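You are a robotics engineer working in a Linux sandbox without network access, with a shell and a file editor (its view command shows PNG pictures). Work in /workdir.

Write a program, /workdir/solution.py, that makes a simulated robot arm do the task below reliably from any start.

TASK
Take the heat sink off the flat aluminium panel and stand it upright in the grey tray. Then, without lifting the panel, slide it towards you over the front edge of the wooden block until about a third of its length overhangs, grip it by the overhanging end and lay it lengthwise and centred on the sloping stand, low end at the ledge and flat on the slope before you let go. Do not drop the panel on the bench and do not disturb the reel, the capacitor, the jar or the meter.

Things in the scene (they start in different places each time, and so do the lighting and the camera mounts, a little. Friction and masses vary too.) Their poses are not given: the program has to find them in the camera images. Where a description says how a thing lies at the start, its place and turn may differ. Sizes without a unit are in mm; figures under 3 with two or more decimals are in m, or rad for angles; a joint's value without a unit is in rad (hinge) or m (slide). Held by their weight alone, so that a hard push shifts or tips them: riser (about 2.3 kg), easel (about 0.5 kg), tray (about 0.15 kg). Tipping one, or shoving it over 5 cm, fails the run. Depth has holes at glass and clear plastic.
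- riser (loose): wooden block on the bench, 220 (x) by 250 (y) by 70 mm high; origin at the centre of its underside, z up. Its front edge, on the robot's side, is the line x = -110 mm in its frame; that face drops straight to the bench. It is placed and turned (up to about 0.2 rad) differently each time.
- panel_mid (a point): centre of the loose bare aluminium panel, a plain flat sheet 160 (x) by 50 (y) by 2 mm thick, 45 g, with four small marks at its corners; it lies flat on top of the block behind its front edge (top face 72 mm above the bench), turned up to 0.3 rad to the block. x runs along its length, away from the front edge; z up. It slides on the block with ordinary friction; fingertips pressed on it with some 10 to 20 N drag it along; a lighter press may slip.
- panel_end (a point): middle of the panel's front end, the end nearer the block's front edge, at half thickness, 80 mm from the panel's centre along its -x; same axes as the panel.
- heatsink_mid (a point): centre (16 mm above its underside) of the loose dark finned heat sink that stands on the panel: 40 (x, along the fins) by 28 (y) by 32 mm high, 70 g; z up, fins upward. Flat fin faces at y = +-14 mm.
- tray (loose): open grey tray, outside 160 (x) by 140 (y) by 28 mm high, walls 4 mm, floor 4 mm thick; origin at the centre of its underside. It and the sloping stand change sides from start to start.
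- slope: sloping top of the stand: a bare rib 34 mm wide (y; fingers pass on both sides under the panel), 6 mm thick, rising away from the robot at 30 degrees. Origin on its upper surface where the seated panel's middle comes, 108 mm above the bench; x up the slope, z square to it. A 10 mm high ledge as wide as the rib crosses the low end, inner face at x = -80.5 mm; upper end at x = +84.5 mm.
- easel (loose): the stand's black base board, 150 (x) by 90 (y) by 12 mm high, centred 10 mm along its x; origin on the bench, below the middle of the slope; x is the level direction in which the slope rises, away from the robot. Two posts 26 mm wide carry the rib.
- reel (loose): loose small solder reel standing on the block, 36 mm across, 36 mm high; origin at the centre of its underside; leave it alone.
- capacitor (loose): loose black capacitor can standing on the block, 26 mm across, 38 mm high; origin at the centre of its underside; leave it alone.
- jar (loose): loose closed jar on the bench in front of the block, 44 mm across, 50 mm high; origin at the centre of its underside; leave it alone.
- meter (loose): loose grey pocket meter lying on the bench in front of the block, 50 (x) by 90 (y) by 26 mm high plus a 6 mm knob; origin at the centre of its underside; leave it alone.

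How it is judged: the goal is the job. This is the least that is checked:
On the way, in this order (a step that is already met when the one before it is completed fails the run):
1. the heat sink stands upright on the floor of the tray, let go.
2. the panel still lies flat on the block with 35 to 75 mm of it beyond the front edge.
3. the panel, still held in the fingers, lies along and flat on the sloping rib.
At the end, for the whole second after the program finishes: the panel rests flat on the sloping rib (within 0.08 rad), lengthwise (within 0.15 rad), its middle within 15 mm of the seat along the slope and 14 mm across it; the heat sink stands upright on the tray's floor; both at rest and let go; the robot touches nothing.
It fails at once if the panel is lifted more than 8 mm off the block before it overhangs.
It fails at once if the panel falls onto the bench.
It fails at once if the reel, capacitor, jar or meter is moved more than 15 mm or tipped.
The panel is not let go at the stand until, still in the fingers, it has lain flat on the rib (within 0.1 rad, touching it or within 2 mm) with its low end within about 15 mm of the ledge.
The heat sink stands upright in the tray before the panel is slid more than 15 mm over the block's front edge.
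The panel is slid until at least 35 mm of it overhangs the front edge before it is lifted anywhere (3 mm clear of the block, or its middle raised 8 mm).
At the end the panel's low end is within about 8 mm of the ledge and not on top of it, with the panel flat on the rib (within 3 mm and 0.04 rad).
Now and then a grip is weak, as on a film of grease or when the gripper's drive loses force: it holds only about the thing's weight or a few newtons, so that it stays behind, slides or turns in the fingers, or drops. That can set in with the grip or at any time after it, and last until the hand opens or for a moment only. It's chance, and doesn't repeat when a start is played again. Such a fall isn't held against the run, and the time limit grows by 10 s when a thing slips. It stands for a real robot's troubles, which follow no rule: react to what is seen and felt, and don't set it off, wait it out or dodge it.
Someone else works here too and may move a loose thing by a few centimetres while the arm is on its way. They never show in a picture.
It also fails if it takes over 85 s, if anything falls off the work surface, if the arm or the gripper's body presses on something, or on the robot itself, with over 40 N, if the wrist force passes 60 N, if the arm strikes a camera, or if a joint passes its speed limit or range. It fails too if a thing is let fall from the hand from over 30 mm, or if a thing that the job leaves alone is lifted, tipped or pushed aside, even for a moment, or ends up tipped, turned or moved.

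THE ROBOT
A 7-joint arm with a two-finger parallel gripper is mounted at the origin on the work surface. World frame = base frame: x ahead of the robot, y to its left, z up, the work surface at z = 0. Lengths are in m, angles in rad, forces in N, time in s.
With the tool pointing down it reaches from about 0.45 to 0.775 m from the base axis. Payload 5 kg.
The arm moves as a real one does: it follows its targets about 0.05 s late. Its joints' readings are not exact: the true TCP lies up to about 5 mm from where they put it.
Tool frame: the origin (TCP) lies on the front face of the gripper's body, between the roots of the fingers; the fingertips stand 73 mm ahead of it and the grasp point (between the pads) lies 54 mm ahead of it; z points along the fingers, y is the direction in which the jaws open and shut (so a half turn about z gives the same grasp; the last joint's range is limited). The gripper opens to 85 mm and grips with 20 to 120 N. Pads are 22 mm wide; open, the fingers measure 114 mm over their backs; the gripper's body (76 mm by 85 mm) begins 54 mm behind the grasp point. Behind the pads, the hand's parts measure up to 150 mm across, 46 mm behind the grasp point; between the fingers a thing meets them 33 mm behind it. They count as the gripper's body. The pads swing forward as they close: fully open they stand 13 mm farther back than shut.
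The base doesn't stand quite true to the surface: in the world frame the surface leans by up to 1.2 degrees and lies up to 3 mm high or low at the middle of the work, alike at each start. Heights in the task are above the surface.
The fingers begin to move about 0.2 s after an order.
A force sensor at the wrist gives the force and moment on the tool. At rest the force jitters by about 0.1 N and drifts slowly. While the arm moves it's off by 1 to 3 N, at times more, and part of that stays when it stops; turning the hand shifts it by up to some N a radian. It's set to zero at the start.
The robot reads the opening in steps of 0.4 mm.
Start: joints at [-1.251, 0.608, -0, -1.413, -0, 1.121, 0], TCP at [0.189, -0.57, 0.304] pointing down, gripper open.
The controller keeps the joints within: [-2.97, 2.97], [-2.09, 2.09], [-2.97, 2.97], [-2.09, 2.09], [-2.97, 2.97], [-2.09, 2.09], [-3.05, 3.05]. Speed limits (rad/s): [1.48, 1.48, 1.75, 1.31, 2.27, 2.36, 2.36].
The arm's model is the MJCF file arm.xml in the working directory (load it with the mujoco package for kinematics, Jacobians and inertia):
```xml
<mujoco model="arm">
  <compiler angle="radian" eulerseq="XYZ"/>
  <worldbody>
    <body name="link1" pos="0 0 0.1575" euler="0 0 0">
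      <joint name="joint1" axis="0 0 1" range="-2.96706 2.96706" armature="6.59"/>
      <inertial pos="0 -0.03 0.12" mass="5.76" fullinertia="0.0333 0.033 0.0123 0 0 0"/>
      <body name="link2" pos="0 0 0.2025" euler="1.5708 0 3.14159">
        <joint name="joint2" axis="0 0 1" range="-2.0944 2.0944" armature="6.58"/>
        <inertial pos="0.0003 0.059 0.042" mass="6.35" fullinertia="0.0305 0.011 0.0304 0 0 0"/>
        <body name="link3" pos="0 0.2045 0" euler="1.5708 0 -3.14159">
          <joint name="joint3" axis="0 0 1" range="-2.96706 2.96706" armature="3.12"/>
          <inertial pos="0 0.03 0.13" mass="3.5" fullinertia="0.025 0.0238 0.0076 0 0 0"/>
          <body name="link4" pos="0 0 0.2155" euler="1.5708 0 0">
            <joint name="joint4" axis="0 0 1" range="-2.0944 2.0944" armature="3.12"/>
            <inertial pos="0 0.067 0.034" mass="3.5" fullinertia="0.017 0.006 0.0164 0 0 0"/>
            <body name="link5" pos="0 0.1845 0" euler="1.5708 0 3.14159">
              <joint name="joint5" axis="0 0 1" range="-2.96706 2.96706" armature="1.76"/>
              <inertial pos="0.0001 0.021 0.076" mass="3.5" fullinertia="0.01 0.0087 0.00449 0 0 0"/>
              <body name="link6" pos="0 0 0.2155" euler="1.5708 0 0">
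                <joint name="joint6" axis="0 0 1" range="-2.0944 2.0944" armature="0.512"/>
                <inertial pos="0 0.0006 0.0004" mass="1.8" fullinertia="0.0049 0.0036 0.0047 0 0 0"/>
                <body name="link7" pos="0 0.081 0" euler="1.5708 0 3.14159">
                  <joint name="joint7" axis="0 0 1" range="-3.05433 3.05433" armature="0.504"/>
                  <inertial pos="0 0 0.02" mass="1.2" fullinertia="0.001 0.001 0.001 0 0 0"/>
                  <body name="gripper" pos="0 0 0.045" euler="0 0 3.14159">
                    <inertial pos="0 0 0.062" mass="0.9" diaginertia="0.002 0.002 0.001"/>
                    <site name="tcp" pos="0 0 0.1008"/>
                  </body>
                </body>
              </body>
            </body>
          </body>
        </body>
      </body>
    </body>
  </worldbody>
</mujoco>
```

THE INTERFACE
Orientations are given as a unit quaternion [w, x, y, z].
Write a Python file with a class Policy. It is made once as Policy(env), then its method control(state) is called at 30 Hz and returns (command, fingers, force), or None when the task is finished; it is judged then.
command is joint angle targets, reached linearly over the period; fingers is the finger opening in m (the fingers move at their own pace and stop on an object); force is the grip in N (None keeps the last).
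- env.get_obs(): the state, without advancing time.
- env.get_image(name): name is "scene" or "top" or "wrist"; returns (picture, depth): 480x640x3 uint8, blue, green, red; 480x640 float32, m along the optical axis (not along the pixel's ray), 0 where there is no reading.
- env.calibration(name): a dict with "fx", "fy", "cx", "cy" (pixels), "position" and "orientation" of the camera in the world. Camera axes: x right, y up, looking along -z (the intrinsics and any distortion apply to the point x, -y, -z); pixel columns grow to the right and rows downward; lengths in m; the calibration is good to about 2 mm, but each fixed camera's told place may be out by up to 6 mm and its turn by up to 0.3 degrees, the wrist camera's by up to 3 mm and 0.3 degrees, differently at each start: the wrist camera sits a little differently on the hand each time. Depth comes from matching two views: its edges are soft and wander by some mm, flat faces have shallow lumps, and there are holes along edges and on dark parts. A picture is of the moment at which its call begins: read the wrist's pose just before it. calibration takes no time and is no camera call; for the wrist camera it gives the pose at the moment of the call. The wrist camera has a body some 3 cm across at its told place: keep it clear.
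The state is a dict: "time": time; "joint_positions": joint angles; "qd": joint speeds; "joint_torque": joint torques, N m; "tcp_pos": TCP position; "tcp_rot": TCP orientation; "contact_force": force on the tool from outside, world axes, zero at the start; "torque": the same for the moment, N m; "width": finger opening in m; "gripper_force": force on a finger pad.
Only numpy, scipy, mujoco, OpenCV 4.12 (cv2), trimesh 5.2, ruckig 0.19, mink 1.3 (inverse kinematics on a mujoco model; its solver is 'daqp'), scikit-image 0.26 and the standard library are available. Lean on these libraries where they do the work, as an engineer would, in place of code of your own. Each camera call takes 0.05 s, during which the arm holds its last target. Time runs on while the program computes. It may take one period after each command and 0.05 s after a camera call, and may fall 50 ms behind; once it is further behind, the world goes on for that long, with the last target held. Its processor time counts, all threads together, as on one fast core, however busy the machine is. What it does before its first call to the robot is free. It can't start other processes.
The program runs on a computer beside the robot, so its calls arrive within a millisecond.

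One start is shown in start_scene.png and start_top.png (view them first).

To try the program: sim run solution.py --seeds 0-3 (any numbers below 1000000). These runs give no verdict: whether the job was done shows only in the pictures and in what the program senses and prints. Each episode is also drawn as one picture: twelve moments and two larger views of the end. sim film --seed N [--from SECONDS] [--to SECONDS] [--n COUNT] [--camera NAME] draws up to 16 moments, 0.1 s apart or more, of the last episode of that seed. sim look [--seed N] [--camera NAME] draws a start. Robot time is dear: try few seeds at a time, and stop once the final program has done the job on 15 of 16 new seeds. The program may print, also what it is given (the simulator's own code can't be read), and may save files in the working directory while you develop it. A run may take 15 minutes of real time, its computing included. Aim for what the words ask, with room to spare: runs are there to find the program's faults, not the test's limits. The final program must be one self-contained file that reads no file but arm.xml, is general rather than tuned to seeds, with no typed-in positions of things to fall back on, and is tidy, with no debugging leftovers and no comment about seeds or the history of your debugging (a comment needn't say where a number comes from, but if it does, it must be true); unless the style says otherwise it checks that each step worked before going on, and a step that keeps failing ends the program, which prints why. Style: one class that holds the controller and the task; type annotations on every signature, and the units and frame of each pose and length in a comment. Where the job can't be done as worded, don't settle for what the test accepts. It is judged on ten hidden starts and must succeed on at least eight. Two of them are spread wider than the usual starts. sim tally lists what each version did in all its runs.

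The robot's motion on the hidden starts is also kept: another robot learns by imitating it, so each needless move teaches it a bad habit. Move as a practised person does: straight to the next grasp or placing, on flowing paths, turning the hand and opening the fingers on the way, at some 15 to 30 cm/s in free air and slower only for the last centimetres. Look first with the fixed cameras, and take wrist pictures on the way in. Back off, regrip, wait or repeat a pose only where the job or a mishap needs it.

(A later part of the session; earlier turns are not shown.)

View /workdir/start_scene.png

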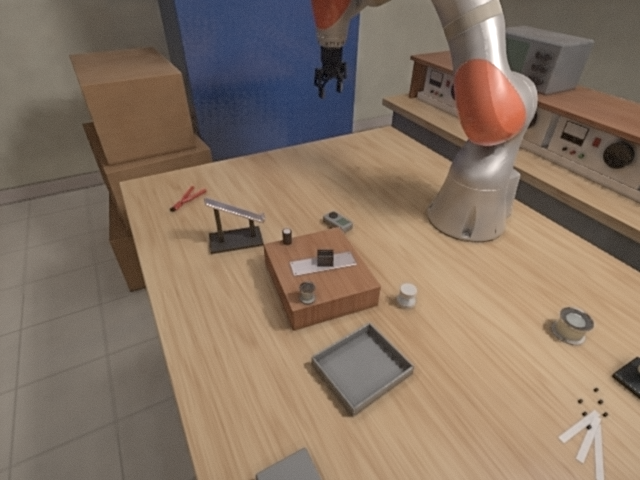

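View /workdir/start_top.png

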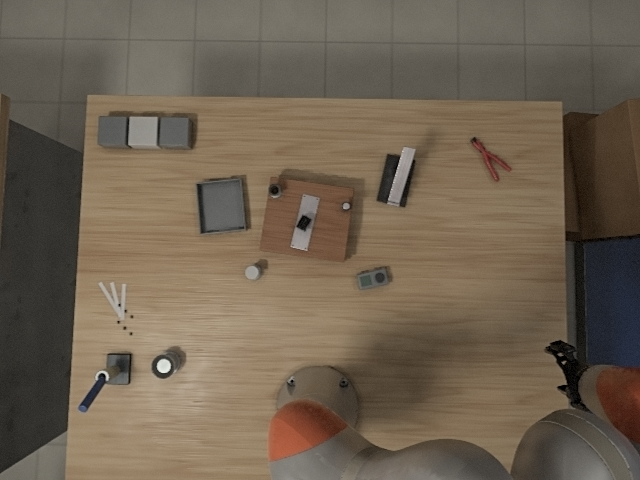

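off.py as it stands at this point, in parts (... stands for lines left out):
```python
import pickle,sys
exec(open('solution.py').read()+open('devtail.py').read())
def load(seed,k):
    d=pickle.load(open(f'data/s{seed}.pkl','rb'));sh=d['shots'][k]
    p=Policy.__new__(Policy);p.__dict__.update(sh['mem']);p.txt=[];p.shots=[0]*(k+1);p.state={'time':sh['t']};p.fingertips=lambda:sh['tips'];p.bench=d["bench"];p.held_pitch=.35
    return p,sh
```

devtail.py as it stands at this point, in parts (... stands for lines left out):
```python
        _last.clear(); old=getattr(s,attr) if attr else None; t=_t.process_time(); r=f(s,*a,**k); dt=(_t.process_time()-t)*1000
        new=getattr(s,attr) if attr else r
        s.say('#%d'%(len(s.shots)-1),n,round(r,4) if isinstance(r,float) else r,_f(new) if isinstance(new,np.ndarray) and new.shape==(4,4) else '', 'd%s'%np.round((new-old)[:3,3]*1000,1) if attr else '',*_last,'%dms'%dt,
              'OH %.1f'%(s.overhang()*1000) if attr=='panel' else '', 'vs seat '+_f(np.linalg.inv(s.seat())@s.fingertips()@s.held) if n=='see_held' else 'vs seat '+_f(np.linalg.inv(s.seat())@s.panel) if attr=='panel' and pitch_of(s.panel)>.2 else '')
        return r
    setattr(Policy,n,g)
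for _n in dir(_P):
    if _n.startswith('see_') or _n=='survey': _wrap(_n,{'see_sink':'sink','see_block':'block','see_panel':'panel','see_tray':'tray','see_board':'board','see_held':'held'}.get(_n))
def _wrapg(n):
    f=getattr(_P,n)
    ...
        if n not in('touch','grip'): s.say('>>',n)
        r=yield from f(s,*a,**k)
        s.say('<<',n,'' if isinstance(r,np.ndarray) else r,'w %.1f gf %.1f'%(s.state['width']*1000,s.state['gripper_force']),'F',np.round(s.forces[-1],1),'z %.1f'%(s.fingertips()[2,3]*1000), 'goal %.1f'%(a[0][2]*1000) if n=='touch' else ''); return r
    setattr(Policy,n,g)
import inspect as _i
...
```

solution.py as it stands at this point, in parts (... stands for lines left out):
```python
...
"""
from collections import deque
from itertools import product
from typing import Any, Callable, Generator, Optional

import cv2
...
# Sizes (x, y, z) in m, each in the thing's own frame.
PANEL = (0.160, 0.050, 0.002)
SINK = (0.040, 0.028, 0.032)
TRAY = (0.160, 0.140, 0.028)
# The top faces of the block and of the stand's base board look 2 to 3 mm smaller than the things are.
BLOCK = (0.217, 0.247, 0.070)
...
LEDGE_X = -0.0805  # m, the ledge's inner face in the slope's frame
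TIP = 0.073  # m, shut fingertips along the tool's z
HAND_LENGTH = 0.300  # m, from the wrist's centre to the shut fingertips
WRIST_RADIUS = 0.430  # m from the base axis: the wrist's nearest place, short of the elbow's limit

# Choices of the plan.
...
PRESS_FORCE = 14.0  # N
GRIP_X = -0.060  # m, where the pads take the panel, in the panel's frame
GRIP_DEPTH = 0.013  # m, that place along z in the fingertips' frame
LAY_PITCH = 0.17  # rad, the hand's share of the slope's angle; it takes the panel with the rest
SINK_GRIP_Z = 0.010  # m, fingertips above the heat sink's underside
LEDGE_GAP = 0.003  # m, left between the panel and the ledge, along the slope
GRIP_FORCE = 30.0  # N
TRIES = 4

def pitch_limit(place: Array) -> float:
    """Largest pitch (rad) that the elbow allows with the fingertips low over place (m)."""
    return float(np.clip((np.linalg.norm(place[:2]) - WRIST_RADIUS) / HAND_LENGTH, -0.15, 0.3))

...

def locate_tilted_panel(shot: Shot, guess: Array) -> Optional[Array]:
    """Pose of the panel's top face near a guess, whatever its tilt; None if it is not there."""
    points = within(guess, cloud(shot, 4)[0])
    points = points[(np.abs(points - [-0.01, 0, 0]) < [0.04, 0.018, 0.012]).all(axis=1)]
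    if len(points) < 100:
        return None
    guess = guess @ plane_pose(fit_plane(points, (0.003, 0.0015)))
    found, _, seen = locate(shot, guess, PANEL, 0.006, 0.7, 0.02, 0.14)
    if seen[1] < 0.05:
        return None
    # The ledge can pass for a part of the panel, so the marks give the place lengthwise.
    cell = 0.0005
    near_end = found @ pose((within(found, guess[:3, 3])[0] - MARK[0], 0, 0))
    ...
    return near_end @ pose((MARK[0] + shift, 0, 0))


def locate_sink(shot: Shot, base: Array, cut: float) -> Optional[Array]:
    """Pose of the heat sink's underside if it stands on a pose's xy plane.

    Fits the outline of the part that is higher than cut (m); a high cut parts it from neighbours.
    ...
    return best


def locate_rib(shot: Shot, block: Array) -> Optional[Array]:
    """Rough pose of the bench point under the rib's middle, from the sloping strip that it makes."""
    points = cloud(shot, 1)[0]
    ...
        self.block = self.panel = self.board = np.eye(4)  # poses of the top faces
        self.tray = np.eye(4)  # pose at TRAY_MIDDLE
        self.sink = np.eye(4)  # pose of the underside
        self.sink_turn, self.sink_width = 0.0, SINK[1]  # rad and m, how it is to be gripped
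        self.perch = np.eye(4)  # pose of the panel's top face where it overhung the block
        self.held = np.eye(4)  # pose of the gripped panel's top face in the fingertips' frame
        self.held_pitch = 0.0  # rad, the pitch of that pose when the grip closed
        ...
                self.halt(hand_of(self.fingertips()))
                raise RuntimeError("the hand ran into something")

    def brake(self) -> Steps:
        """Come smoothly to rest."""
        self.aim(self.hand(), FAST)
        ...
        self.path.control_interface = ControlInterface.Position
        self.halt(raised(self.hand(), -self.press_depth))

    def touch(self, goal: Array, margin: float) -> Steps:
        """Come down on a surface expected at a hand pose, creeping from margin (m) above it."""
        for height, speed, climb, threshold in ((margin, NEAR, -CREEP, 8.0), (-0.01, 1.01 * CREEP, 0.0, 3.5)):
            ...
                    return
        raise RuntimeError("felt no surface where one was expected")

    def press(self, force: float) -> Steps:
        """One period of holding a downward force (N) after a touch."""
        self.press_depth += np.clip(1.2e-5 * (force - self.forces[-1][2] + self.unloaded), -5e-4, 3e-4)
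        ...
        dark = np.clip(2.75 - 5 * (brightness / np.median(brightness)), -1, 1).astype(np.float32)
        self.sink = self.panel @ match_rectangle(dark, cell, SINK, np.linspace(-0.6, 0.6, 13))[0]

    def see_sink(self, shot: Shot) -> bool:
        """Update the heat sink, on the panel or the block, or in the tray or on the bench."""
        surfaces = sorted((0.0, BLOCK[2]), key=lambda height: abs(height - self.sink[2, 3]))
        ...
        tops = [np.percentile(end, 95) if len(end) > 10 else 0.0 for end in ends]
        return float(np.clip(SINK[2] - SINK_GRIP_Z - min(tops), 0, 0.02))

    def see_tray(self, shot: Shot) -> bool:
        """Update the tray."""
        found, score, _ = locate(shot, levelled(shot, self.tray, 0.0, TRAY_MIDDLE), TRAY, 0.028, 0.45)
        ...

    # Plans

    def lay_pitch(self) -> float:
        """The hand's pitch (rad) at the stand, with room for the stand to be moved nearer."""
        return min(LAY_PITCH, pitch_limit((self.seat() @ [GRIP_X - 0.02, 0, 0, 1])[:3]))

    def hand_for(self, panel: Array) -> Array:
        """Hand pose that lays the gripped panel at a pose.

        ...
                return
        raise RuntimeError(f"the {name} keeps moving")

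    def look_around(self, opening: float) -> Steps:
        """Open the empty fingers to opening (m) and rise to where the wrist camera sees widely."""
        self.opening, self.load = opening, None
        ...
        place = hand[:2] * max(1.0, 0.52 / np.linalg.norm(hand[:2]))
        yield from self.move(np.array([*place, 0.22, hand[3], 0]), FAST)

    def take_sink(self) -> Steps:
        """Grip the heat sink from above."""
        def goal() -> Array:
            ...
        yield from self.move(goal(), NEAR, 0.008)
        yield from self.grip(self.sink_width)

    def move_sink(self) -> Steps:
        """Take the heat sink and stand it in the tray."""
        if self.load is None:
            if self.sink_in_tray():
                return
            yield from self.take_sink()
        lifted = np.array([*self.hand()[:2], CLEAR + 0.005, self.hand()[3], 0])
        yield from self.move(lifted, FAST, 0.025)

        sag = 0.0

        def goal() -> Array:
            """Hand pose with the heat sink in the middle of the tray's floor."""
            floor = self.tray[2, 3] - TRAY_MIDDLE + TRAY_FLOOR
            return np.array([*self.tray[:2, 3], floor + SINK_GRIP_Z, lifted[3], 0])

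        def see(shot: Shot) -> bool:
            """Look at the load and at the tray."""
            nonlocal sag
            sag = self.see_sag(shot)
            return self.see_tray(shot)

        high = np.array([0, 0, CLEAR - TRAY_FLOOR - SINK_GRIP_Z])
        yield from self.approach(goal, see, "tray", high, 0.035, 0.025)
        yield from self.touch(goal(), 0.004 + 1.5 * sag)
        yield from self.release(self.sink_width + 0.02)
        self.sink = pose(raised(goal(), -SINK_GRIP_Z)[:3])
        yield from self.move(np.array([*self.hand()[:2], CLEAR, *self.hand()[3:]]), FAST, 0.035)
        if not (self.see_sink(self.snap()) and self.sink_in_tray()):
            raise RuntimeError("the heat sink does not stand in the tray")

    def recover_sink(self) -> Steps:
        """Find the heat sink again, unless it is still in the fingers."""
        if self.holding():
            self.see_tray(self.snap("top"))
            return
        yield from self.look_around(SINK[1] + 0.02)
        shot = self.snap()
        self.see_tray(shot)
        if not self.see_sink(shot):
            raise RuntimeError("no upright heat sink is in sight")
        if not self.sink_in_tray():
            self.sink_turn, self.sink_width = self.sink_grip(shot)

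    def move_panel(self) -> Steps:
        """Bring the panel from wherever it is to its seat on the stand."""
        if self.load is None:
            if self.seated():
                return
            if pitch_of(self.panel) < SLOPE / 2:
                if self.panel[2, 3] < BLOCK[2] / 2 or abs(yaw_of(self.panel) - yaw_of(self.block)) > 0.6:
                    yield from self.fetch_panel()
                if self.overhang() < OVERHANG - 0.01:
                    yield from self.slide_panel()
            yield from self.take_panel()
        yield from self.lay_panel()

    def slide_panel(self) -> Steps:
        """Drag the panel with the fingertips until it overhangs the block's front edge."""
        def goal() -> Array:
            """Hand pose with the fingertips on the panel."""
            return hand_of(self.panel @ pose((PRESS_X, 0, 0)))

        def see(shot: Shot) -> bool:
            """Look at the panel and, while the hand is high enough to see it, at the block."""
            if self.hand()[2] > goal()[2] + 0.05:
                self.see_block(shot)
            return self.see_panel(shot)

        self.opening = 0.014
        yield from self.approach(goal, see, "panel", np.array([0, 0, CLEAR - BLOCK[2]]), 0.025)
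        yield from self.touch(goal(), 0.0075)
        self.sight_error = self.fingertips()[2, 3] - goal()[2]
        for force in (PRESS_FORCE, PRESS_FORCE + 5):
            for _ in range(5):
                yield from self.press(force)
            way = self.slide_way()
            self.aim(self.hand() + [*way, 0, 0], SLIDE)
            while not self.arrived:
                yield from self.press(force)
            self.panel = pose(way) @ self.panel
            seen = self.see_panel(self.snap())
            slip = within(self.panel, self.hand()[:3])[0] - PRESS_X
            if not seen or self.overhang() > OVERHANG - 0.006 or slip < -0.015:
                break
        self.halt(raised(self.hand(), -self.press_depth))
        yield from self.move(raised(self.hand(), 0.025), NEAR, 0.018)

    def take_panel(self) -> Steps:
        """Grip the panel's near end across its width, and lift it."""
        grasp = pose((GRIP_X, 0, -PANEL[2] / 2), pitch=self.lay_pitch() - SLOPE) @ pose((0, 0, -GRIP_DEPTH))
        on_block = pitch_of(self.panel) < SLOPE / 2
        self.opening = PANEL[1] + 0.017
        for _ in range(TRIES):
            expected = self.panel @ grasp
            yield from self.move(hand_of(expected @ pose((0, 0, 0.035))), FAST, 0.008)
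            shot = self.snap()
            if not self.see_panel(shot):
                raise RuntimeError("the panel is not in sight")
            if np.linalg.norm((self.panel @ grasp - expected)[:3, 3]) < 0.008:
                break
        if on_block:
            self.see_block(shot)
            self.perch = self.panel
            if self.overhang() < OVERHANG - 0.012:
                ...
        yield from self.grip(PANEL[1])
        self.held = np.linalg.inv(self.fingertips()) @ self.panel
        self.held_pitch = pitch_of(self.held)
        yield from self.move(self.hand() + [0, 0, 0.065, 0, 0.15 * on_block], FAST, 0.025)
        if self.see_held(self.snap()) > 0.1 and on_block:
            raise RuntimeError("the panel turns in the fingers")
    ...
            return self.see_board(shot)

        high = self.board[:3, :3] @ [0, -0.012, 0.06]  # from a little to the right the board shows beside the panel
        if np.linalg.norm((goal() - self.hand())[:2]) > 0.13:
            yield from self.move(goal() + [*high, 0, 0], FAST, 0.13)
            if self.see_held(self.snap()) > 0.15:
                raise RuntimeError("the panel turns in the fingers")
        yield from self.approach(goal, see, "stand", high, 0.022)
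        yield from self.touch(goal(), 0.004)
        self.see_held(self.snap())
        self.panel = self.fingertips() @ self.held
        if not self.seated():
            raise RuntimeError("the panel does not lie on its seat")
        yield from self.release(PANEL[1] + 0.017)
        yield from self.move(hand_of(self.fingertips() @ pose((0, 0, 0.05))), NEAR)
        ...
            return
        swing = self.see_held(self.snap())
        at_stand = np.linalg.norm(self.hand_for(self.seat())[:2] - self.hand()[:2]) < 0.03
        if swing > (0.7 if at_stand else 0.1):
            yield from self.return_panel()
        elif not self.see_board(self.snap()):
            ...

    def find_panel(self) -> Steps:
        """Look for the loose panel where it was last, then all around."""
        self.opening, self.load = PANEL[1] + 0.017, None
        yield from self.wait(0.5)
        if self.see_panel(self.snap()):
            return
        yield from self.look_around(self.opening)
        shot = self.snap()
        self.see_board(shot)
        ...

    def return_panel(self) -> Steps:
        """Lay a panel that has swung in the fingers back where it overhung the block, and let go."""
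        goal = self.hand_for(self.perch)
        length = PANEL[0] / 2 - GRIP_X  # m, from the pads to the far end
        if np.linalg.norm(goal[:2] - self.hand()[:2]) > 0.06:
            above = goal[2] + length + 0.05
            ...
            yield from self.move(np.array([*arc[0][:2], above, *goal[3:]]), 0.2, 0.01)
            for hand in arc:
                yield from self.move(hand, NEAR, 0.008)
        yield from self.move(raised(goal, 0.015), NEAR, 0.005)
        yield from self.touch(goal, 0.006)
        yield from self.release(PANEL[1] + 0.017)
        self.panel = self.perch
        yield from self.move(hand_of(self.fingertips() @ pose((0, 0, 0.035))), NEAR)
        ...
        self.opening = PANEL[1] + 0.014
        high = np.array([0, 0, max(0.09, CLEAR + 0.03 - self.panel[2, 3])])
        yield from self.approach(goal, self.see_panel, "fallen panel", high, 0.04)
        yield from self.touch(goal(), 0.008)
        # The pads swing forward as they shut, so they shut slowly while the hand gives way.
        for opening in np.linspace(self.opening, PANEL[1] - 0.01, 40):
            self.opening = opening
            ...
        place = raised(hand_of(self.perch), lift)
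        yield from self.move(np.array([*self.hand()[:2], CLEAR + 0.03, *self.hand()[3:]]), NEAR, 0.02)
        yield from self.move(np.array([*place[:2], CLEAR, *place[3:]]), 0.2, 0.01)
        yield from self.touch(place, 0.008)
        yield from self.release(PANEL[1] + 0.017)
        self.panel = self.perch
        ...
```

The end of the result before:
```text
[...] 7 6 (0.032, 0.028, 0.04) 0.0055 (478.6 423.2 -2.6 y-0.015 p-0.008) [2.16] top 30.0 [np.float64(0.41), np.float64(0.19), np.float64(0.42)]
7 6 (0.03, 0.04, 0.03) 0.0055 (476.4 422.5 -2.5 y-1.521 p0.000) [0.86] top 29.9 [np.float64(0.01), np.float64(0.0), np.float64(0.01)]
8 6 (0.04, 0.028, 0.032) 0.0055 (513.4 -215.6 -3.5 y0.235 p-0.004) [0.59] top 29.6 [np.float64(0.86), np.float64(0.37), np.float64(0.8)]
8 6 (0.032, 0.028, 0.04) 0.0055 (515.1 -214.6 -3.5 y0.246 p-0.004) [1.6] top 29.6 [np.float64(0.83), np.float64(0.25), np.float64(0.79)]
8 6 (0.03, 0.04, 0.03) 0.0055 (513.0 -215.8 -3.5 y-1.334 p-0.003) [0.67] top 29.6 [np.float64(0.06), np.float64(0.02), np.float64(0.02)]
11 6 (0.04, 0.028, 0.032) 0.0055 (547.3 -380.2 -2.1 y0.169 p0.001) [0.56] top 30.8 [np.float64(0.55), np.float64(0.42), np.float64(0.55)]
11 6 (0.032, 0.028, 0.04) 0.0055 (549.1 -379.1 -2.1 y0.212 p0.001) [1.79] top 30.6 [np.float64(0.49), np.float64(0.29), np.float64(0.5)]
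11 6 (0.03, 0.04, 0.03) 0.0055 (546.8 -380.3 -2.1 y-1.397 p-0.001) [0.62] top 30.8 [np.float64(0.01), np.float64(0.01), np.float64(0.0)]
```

```bash
cd /workdir; python - <<'E'
s=open('solution.py').read()
def rep(a,b,n=1):
    global s
    assert s.count(a)>=1,a
    s=s.replace(a,b)
def between(a,b,new):
    global s
    i=s.index(a);j=s.index(b,i);s=s[:i]+new+s[j:]
rep("TRAY = (0.160","""SINK_ON_END = (0.032, 0.028, 0.040)  # tumbled, the comb of its fins showing
SINK_FACE_UP = (0.030, 0.040, 0.030)  # tumbled, on its side or upside down
FIN_SPACING = 0.0066
TRAY = (0.160""")
rep("SINK_GRIP_Z = 0.010  # m, fingertips above the heat sink's underside","SINK_GRIP_Z = 0.010  # m, fingertips above the heat sink's underside\nSINK_TURN = 1.25  # rad, enough for the heat sink to settle on its next face")
rep("WRIST_RADIUS = 0.430  # m from the base axis: the wrist's nearest place, short of the elbow's limit","WRIST_NEAR, WRIST_FAR = 0.43, 0.78  # m from the base axis, where the wrist can be with the hand low")
rep("WRIST_RADIUS","WRIST_NEAR")
# sink outline
i=s.index("def locate_sink");j=s.index("def locate_rib");t=s[i:j]
t=t.replace("base: Array, cut: float","base: Array, box: tuple, cut: float").replace("SINK","box").replace("underside if it stands on a pose's xy plane.","underside if it stands, as a box (m), on a pose's xy plane.")
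t+='''def fin_contrast(shot: Shot, place: Array, length: float) -> float:
    """How strongly the fins' stripes show along x over length (m) around a pose; 0 on a plain face."""
    cell = 0.0005
    profile = rectify(shot, place, np.array([length / 2, 0.012]), cell)[0].mean(axis=(1, 2))
    wave = np.exp(2j * np.pi * cell * np.arange(len(profile)) / FIN_SPACING)
    return float(2 * abs(np.mean((profile / profile.mean() - 1) * wave)))


'''
s=s[:i]+t+s[j:]
rep('''    if seen[1] < 0.05:
        return None
''','''    points = within(found, points)
    sideways = points[(np.abs(points[:, 0]) < 0.06) & (np.abs(points[:, 2]) < 0.002), 1]
    if seen[1] < 0.05 or min((np.abs(sideways - y) < 0.002).sum() for y in (-0.022, 0.022)) < 10:
        return None  # the bare rib is narrower
''')
rep('''    points = within(guess, cloud(shot, 4)[0])
    points = points[(np.abs(points - [-0.01, 0, 0]) < [0.04, 0.018, 0.012]).all(axis=1)]
    if len(points) < 100:
        return None
    guess = guess @ plane_pose(fit_plane(points, (0.003, 0.0015)))''','''    points = cloud(shot, 4)[0]
    face = within(guess, points)
    face = face[(np.abs(face - [-0.01, 0, 0]) < [0.04, 0.018, 0.012]).all(axis=1)]
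    if len(face) < 100:
        return None
    guess = guess @ plane_pose(fit_plane(face, (0.003, 0.0015)))''')
between("        self.sink_turn, self.sink_width = 0.0","        self.perch =",'''        self.sink_box = SINK  # m, its size as it stands
        self.sink_grasp = pose((0, 0, SINK_GRIP_Z))  # pose of the gripping fingertips in its frame
        self.sink_width = SINK[1]  # m, across that grip
        self.base_ahead = False  # whether a tumbled one has its base on the side away from the robot
''')
between("    def move(","    def brake(",'''    def move(self, goal: Array, speed: float, early: float = 0.0, firm: bool = False) -> Steps:
        """Move to a hand pose; ends early (m) before it, so that the next move blends in.

        With firm, a fading grip is a fault too.
        """
        self.aim(goal, speed)
        limit = np.linalg.norm(self.forces[-1]) + 15  # N
        while not self.arrived and np.linalg.norm((goal - self.hand()) * [1, 1, 1, 0.1, 0.1]) >= early:
            if firm and self.weak():
                raise RuntimeError("the grip is weak")
            yield from self.tick()
            if np.linalg.norm(self.forces[-1]) > limit:
                self.halt(hand_of(self.fingertips()))
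                raise RuntimeError("the hand ran into something")

''')
rep('''    def halt(''','''    def weak(self) -> bool:
        """Whether the pads press with far less than the ordered force."""
        return self.state["gripper_force"] < 0.4 * GRIP_FORCE

    def halt(''')
between("    def touch(","    def press(",'''    def touch(self, goal: Array, above: float, below: float) -> Steps:
        """Creep down from above (m) to below (m) a hand pose; true if a surface is felt on the way.

        A load that slides in a weak grip is not felt, though it has been set down.
        """
        for height, speed, climb, threshold in ((above, NEAR, -CREEP, 8.0), (-below, 1.01 * CREEP, 0.0, 3.5)):
            self.aim(raised(goal, height), speed, climb)
            while not self.arrived:
                yield from self.tick()
                self.unloaded = float(np.median(self.forces, axis=0)[2])
                if self.forces[-1][2] - self.unloaded > threshold:
                    self.halt(raised(self.hand(), max(0.0, self.fingertips()[2, 3] - self.hand()[2] - 0.0003)))
                    return True
        return False

''')
between("    def see_sink(","    def see_tray(",'''    def sink_finds(self, shot: Shot, box: tuple) -> Iterator[Array]:
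        """Poses at which the heat sink may stand as a box (m), on the block or lower down."""
        surfaces = sorted((0.0, BLOCK[2]), key=lambda height: abs(height - self.sink[2, 3]))
        for surface, cut in product(surfaces, (0.0055, 0.7 * box[2])):
            found = locate_sink(shot, levelled(shot, pose(self.hand()[:3]), surface, PANEL[2]), box, cut)
            if found is not None:
                yield found

    def see_sink(self, shot: Shot) -> bool:
        """Update the heat sink, which stands on the same face as before."""
        for found in self.sink_finds(shot, self.sink_box):
            self.sink = found if found[:3, 0] @ self.sink[:3, 0] > -0.9 else found @ pose(yaw=np.pi)
            return True
        return False

    def see_fallen_sink(self, shot: Shot) -> bool:
        """Update the heat sink and the face that it has come to rest on."""
        for box in (SINK_ON_END, SINK, SINK_FACE_UP):
            for found in self.sink_finds(shot, box):
                points = within(found, cloud(shot, 2)[0])
                heights = points[(np.abs(points - [0, 0, 0.02]) < [0.011, 0.011, 0.03]).all(axis=1), 2]
                low, top = np.percentile(heights, [10, 90]) if len(heights) else (0.0, 0.0)
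                near, middle, far = (fin_contrast(shot, found @ pose((x, 0, box[2])), length)
                                     for x, length in ((-0.014, 0.002), (0, 0.016), (0.014, 0.002)))
                looks_right = {SINK_ON_END: top > 0.032 and middle > 0.1, SINK: middle > 0.15,
                               SINK_FACE_UP: low > 0.022 and top - low < 0.004}
                if looks_right[box]:
                    self.sink, self.sink_box = found, box
                    self.base_ahead = far < near if box == SINK_ON_END else self.base_ahead
                    return True
        return False

    def see_sink_grip(self, shot: Shot) -> None:
        """Choose a grip on the fallen heat sink that leaves room for the fingers."""
        points = cloud(shot, 3)[0]
        quarter = -np.copysign(np.pi / 2, yaw_of(self.sink))
        grips = ((0.0, self.sink_box[1]), (quarter, self.sink_box[0]))
        for height, (turn, width) in product((SINK_GRIP_Z, self.sink_box[2] - 0.01), grips):
            grasp = pose((0, 0, height), turn)
            x, y, z = within(self.sink @ grasp, points).T
            blocked = (np.abs(x) < 0.016) & (np.abs(np.abs(y) - width / 2 - 0.018) < 0.01) & (np.abs(z - 0.03) < 0.032)
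            if blocked.sum() < 20:
                self.sink_grasp, self.sink_width = grasp, width
                return
        raise RuntimeError("there is no room for the fingers beside the heat sink")

    def see_sag(self, shot: Shot) -> float:
        """About how far (m) the gripped heat sink has slid or swung down in the fingers."""
        points = within(self.fingertips(), cloud(shot, 3)[0]) - [0, 0, self.sink_box[2] - self.sink_grasp[2, 3]]
        points = points[(np.abs(points + [0, 0, 0.007]) < [0.03, 0.009, 0.02]).all(axis=1)]
        ends = (points[points[:, 0] < -0.008, 2], points[points[:, 0] > 0.008, 2])
        return float(np.clip(-min(np.percentile(end, 95) if len(end) > 10 else -1.0 for end in ends), 0, 0.02))

''')
rep("Generator, Optional","Generator, Iterator, Optional")
between("    def take_sink(","    def move_panel(",'''    def move_sink(self) -> Steps:
        """Bring the heat sink from wherever it is to stand upright in the tray."""
        if self.load is None and not (self.sink_in_tray() and self.sink_box == SINK):
            yield from self.take_sink()
        if self.load is not None:
            yield from self.carry_sink()
        for _ in range(TRIES):
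            if self.sink_box == SINK:
                return
            yield from self.turn_sink()
        raise RuntimeError("the heat sink does not come upright")

    def take_sink(self) -> Steps:
        """Grip the heat sink from above and lift it."""
        def goal() -> Array:
            """Hand pose with the fingers around the heat sink."""
            return hand_of(self.sink @ self.sink_grasp)

        self.opening = self.sink_width + 0.02
        high = np.array([0, 0, max(0.09, CLEAR - self.sink[2, 3])])
        low = self.sink_box[2] - self.sink_grasp[2, 3] + 0.013
        yield from self.approach(goal, self.see_sink, "heat sink", high, low)
        yield from self.move(goal(), NEAR, 0.008)
        yield from self.grip(self.sink_width)
        yield from self.move(raised(goal(), CLEAR - SINK_GRIP_Z - self.sink[2, 3] + 0.005), FAST, 0.025, firm=True)

    def carry_sink(self) -> Steps:
        """Set the gripped heat sink down in the middle of the tray, let go and check it."""
        yaw, sag = self.hand()[3] - yaw_of(self.sink_grasp), 0.0
        if self.sink_box != SINK:
            yaw = np.arctan2(self.tray[1, 3], self.tray[0, 3])  # the way in which the hand can turn it over

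        def place() -> Array:
            """Pose of the heat sink's underside on the tray's floor."""
            return pose(self.tray[:3, 3] + [0, 0, TRAY_FLOOR - TRAY_MIDDLE], yaw)

        def goal() -> Array:
            """Hand pose with the heat sink at that place."""
            return hand_of(place() @ self.sink_grasp)

        def see(shot: Shot) -> bool:
            """Look at the load and at the tray."""
            nonlocal sag
            sag = self.see_sag(shot)
            return self.see_tray(shot)

        high = np.array([0, 0, CLEAR - TRAY_FLOOR - SINK_GRIP_Z])
        yield from self.approach(goal, see, "tray", high, 0.035, 0.025)
        yield from self.touch(goal(), 0.004 + 1.5 * sag, 0.005)
        yield from self.release(self.sink_width + 0.02)
        self.sink = place()
        yield from self.move(np.array([*self.hand()[:2], CLEAR, *self.hand()[3:]]), FAST, 0.035)
        see_result = self.see_sink if sag < 0.004 else self.see_fallen_sink
        if not (see_result(self.snap()) and self.sink_in_tray()):
            raise RuntimeError("the heat sink is not in the tray")

    def turn_sink(self) -> Steps:
        """Tip a tumbled heat sink onto its next face: grip with the hand leaning one way, lean it the other."""
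        length, width, height = self.sink_box
        centre = facing_away(self.sink) @ pose((0, 0, height / 2))
        room = (np.array([WRIST_FAR, WRIST_NEAR + 0.01]) - np.linalg.norm(centre[:2, 3])) / -HAND_LENGTH
        pitches = np.arcsin(np.clip(room, -0.7, 0.7))
        pitches *= min(1.0, SINK_TURN / np.ptp(pitches))
        start, end = (centre @ pose(pitch=pitch) for pitch in pitches[::-1 if self.base_ahead else 1])
        back = pose((0, 0, 0.05))
        self.opening = width + 0.02
        yield from self.move(hand_of(start @ back), FAST, 0.008)
        yield from self.move(hand_of(start), NEAR, 0.005)
        yield from self.grip(width)
        yield from self.move(raised(hand_of(start), 0.02), NEAR, 0.008)
        yield from self.move(raised(hand_of(end), 0.02), NEAR, 0.002)
        on_edge = (length * np.sin(np.ptp(pitches)) + height * np.cos(np.ptp(pitches)) - height) / 2
        yield from self.touch(raised(hand_of(end), on_edge), 0.007, 0.006)
        yield from self.release(width + 0.02)
        yield from self.move(hand_of(end @ back), NEAR, 0.015)
        yield from self.move(np.array([*centre[:2, 3], CLEAR, yaw_of(centre), 0]), FAST)
        if not (self.see_fallen_sink(self.snap()) and self.sink_in_tray()):
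            raise RuntimeError("the heat sink is not in the tray")

    def recover_sink(self) -> Steps:
        """Set down a heat sink that is badly held and not yet under way; find one that is loose."""
        if self.holding():
            goal = hand_of(self.sink @ self.sink_grasp)
            if np.linalg.norm(goal[:2] - self.hand()[:2]) > 0.03:
                self.see_tray(self.snap("top"))
                return
            above = min(0.004 + 1.5 * self.see_sag(self.snap()), max(0.0, self.hand()[2] - goal[2]))
            yield from self.touch(goal, above, 0.001)
            yield from self.release(self.sink_width + 0.02)
            return
        yield from self.open_hand(self.sink_width + 0.02)
        shot = self.snap()
        if not self.see_fallen_sink(shot):
            yield from self.rise_to_look()
            shot = self.snap()
            if not self.see_fallen_sink(shot):
                raise RuntimeError("the heat sink is not in sight")
        self.see_tray(shot)
        if not (self.sink_in_tray() and self.sink_box == SINK):
            self.see_sink_grip(shot)

''')
between("    def look_around(","    def move_sink(",'''    def open_hand(self, opening: float) -> Steps:
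        """Open the fingers that have lost their load to opening (m), while the load comes to rest."""
        self.opening, self.load = opening, None
        yield from self.wait(0.6)

    def rise_to_look(self) -> Steps:
        """Rise to where the wrist camera sees widely; each further call looks from higher and farther out."""
        hand = self.hand()
        yield from self.move(np.array([*hand[:2], max(hand[2], CLEAR), *hand[3:]]), FAST, 0.02)
        radius = np.linalg.norm(hand[:2])
        place = hand[:2] * np.clip(radius + 0.04, 0.52, 0.72) / radius
        height = 0.2 if hand[2] < 0.19 else min(hand[2] + 0.06, 0.32)
        yield from self.move(np.array([*place, height, hand[3], 0]), FAST)

''')
rep('''        self.opening, self.load = PANEL[1] + 0.017, None
        yield from self.wait(0.5)
''','''        yield from self.open_hand(PANEL_OPENING)
''')
rep("self.look_around(self.opening)","self.rise_to_look()")
rep("PANEL[1] + 0.017","PANEL_OPENING")
rep("LAY_PITCH = 0.17 ","PANEL_OPENING = 0.067  # m\nLAY_PITCH = 0.17 ")
rep('''        yield from self.touch(goal(), 0.0075)
''','''        if not (yield from self.touch(goal(), 0.0075, 0.008)):
            raise RuntimeError("the fingertips do not feel the panel")
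''')
rep('''        yield from self.touch(goal(), 0.008)
''','''        if not (yield from self.touch(goal(), 0.008, 0.008)):
            raise RuntimeError("the fingertips do not feel the surface")
''')
rep("self.touch(goal(), 0.004)\n","self.touch(goal(), 0.004, 0.004)\n")
rep("self.touch(place, 0.008)","self.touch(place, 0.008, 0.004)")
rep("0.15 * on_block], FAST, 0.025)","0.15 * on_block], FAST, 0.025, firm=on_block)")
rep('''[:2]) > 0.13:
            yield from self.move(goal() + [*high, 0, 0], FAST, 0.13)''','''[:2]) > 0.18:
            yield from self.move(goal() + [*high, 0, 0], FAST, 0.14, firm=True)''')
rep('''        grasp = pose((GRIP_X, 0, -PANEL[2] / 2), pitch=self.lay_pitch() - SLOPE) @ pose((0, 0, -GRIP_DEPTH))
''','''        grasp = self.panel_grasp()
''')
between("    def lay_pitch(","    def hand_for(",'''    def panel_grasp(self) -> Array:
        """Pose of the gripping fingertips in the panel's frame; leaves the elbow room at the stand."""
        pitch = min(LAY_PITCH, pitch_limit((self.seat() @ [GRIP_X - 0.02, 0, 0, 1])[:3])) - SLOPE
        return pose((GRIP_X, 0, -PANEL[2] / 2), pitch=pitch) @ pose((0, 0, -GRIP_DEPTH))

''')
rep("        goal = self.hand_for(self.perch)\n","        goal = raised(hand_of(self.perch @ self.panel_grasp()), self.sight_error)\n")
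rep('''        yield from self.move(raised(goal, 0.015), NEAR, 0.005)
        yield from self.touch(goal, 0.006)
''','''        yield from self.touch(goal, np.clip(self.hand()[2] - goal[2], 0, 0.006), 0.0005)
''')
rep("if swing > (0.7 if at_stand else 0.1):","if swing > 0.7 or (not at_stand and (swing > 0.1 or self.weak())):")
rep("TRIES = 4","TRIES = 5")
open('solution.py','w').write(s)
s=open('devtail.py').read()
s=s.replace("{'see_sink':'sink',","{'see_sink':'sink','see_fallen_sink':'sink',").replace("'OH %.1f'%(s.overhang()*1000) if attr=='panel' else ''","'OH %.1f'%(s.overhang()*1000) if attr=='panel' else (s.sink_box,s.base_ahead) if n=='see_fallen_sink' else ''").replace("'insist',","'insist','sink_finds',").replace("    setattr(Policy,n,g)","    g.__name__=n; setattr(Policy,n,g)")
open('devtail.py','w').write(s)
E
sed -i 's/p.held_pitch=.35/p.held_pitch=.35;p.sink_box=SINK;p.base_ahead=False;p.hand=lambda:hand_of(sh["tips"]);p.sink_grasp=pose((0,0,.01))/' off.py
python - <<'E'
exec(open('off.py').read())
for s,k in((903,4),(904,5),(901,4),(2,4),(7,2),(8,2),(9,2),(10,2),(11,2),(7,6),(8,6),(11,6)):
    p,sh=load(s,k);p.see_fallen_sink(sh)
    try:p.see_sink_grip(sh);print(s,p.txt[0],_f(p.sink_grasp),p.sink_width)
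    except RuntimeError as e:print(s,p.txt,e)
for s,k in((6,19),(6,20),(6,21),(7,16),(9,18),(8,16)):
    p,sh=load(s,k);p.see_board(sh);p.panel=p.seat();print(p.see_panel(sh),p.txt[-1])
for s,k in((9,15),(9,17),(7,15),(6,12)):
    p,sh=load(s,k);p.see_held(sh);print(p.txt)
for k in(4,5):p,sh=load(7,k);print(p.see_sag(sh))
E
```

```text
903  7.57 #4 see_fallen_sink True (739.0 209.4 1.3 y0.215 p-0.005) d[ 31.9 183.6 -70.6] 41ms ((0.032, 0.028, 0.04), False)  (0.0 0.0 10.0 y-0.000 p0.000) 0.028
904  7.76 #5 see_fallen_sink False (623.4 64.0 67.7 y0.258 p-0.004) d[0. 0. 0.] 145ms ((0.04, 0.028, 0.032), False)  (0.0 0.0 10.0 y-0.000 p0.000) 0.028
901  7.10 #4 see_fallen_sink True (657.8 36.0 74.3 y0.485 p-0.006) d[-46.   81.4  -0.1] 110ms ((0.04, 0.028, 0.032), False)  (0.0 0.0 10.0 y-1.571 p-0.000) 0.04
2  6.38 #4 see_fallen_sink True (636.8 29.0 71.9 y-0.003 p-0.005) d[-1.4 -1.1 -0. ] 128ms ((0.04, 0.028, 0.032), False)  (0.0 0.0 10.0 y-0.000 p0.000) 0.028
7  3.30 #2 see_fallen_sink True (595.9 139.7 67.6 y0.035 p-0.007) d[ 2.5  7.9 -4.4] 147ms ((0.04, 0.028, 0.032), False)  (0.0 0.0 10.0 y-0.000 p0.000) 0.028
8  3.53 #2 see_fallen_sink True (671.3 174.6 66.4 y0.247 p-0.006) d[ 1.2  9.9 -5.6] 142ms ((0.04, 0.028, 0.032), False)  (0.0 0.0 10.0 y-0.000 p0.000) 0.028
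9  3.11 #2 see_fallen_sink True (645.1 26.0 74.9 y-0.156 p-0.003) d[-6.6 -0.3  2.9] 131ms ((0.04, 0.028, 0.032), False)  (0.0 0.0 10.0 y-0.000 p0.000) 0.028
10  2.75 #2 see_fallen_sink True (592.4 -34.4 69.3 y-0.502 p-0.004) d[ 0.1  7.5 -2.7] 149ms ((0.04, 0.028, 0.032), False)  (0.0 0.0 10.0 y-0.000 p0.000) 0.028
11  3.17 #2 see_fallen_sink True (599.7 93.7 68.6 y0.245 p-0.002) d[ 7.   4.5 -3.4] 164ms ((0.04, 0.028, 0.032), False)  (0.0 0.0 10.0 y-0.000 p0.000) 0.028
7  9.50 #6 see_fallen_sink True (476.8 422.6 -2.5 y-0.000 p-0.008) d[-0.1  0.4 -2.1] 113ms ((0.04, 0.028, 0.032), False)  (0.0 0.0 10.0 y-0.000 p0.000) 0.028
8 10.40 #6 see_fallen_sink True (513.4 -215.6 -3.5 y0.235 p-0.004) d[ 0.7  0.7 -1.7] 123ms ((0.04, 0.028, 0.032), False)  (0.0 0.0 10.0 y-0.000 p0.000) 0.028
11 10.07 #6 see_fallen_sink True (547.3 -380.2 -2.1 y0.169 p0.001) d[-0.9 -2.4 -2.2] 124ms ((0.04, 0.028, 0.032), False)  (0.0 0.0 10.0 y-0.000 p0.000) 0.028
False 29.10 #19 see_panel False (532.6 417.0 111.2 y-0.096 p0.515) d[0. 0. 0.] sc 0.56 seen [ 0. 69.] 18ms OH 20.5 vs seat (0.0 0.0 0.0 y-0.000 p-0.000)
False 30.02 #20 see_panel False (532.8 417.3 110.3 y-0.095 p0.516) d[0. 0. 0.] sc 0.44 seen [  1. 114.] 18ms OH 20.3 vs seat (-0.0 0.0 0.0 y0.000 p-0.000)
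False 30.43 #21 see_panel False (532.9 417.1 110.3 y-0.096 p0.515) d[0. 0. 0.] sc 0.43 seen [ 3. 36.] 10ms OH 20.2 vs seat (0.0 0.0 0.0 y0.000 p-0.000)
True 21.03 #16 see_panel True (619.2 -282.1 105.1 y0.196 p0.519) d[-2.1 -0.6 -1.3] sc 0.74 seen [  1. 232.] 12ms OH -133.1 vs seat (-2.5 -0.1 -0.0 y-0.010 p-0.001)
True 23.77 #18 see_panel True (477.5 447.3 111.4 y0.257 p0.521) d[-3.5 -1.1 -1.7] sc 0.74 seen [  0. 211.] 11ms OH 39.1 vs seat (-4.0 -0.2 0.3 y0.001 p0.002)
True 21.50 #16 see_panel True (481.8 379.2 103.7 y-0.071 p0.519) d[-3.  -0.5 -1.9] sc 0.75 seen [  1. 216.] 9ms OH 111.0 vs seat (-3.5 -0.7 -0.2 y0.001 p0.002)
['21.32 #15 see_held 0.0007 (55.1 -0.5 34.1 y0.012 p0.349) d[-0. -0.  0.] sc 0.49 seen [ 46. 163.] 12ms  vs seat (28.6 -27.1 50.7 y-0.009 p-0.029)']
['22.73 #17 see_held -0.0003 (55.0 -0.4 34.2 y0.013 p0.350) d[-0.  -0.1  0.1] sc 0.64 seen [  1. 160.] 12ms  vs seat (-1.2 -0.1 -1.1 y0.007 p0.002)']
['19.98 #15 see_held 0.0008 (55.9 0.4 33.5 y-0.005 p0.349) d[-0.  -0.1  0.1] sc 0.64 seen [  1. 160.] 13ms  vs seat (-0.5 -0.2 0.1 y-0.000 p0.002)']
['17.85 #12 see_held 0.9153 (50.6 -0.8 -18.2 y-0.013 p-0.565) d[ -4.6  -0.4 -53.4] sc 0.78 seen [ 36. 221.] 12ms  vs seat (-10.7 -151.0 0.2 y-0.113 p-1.092)']
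0.0009117765630857605
0.0005840025294671211
```

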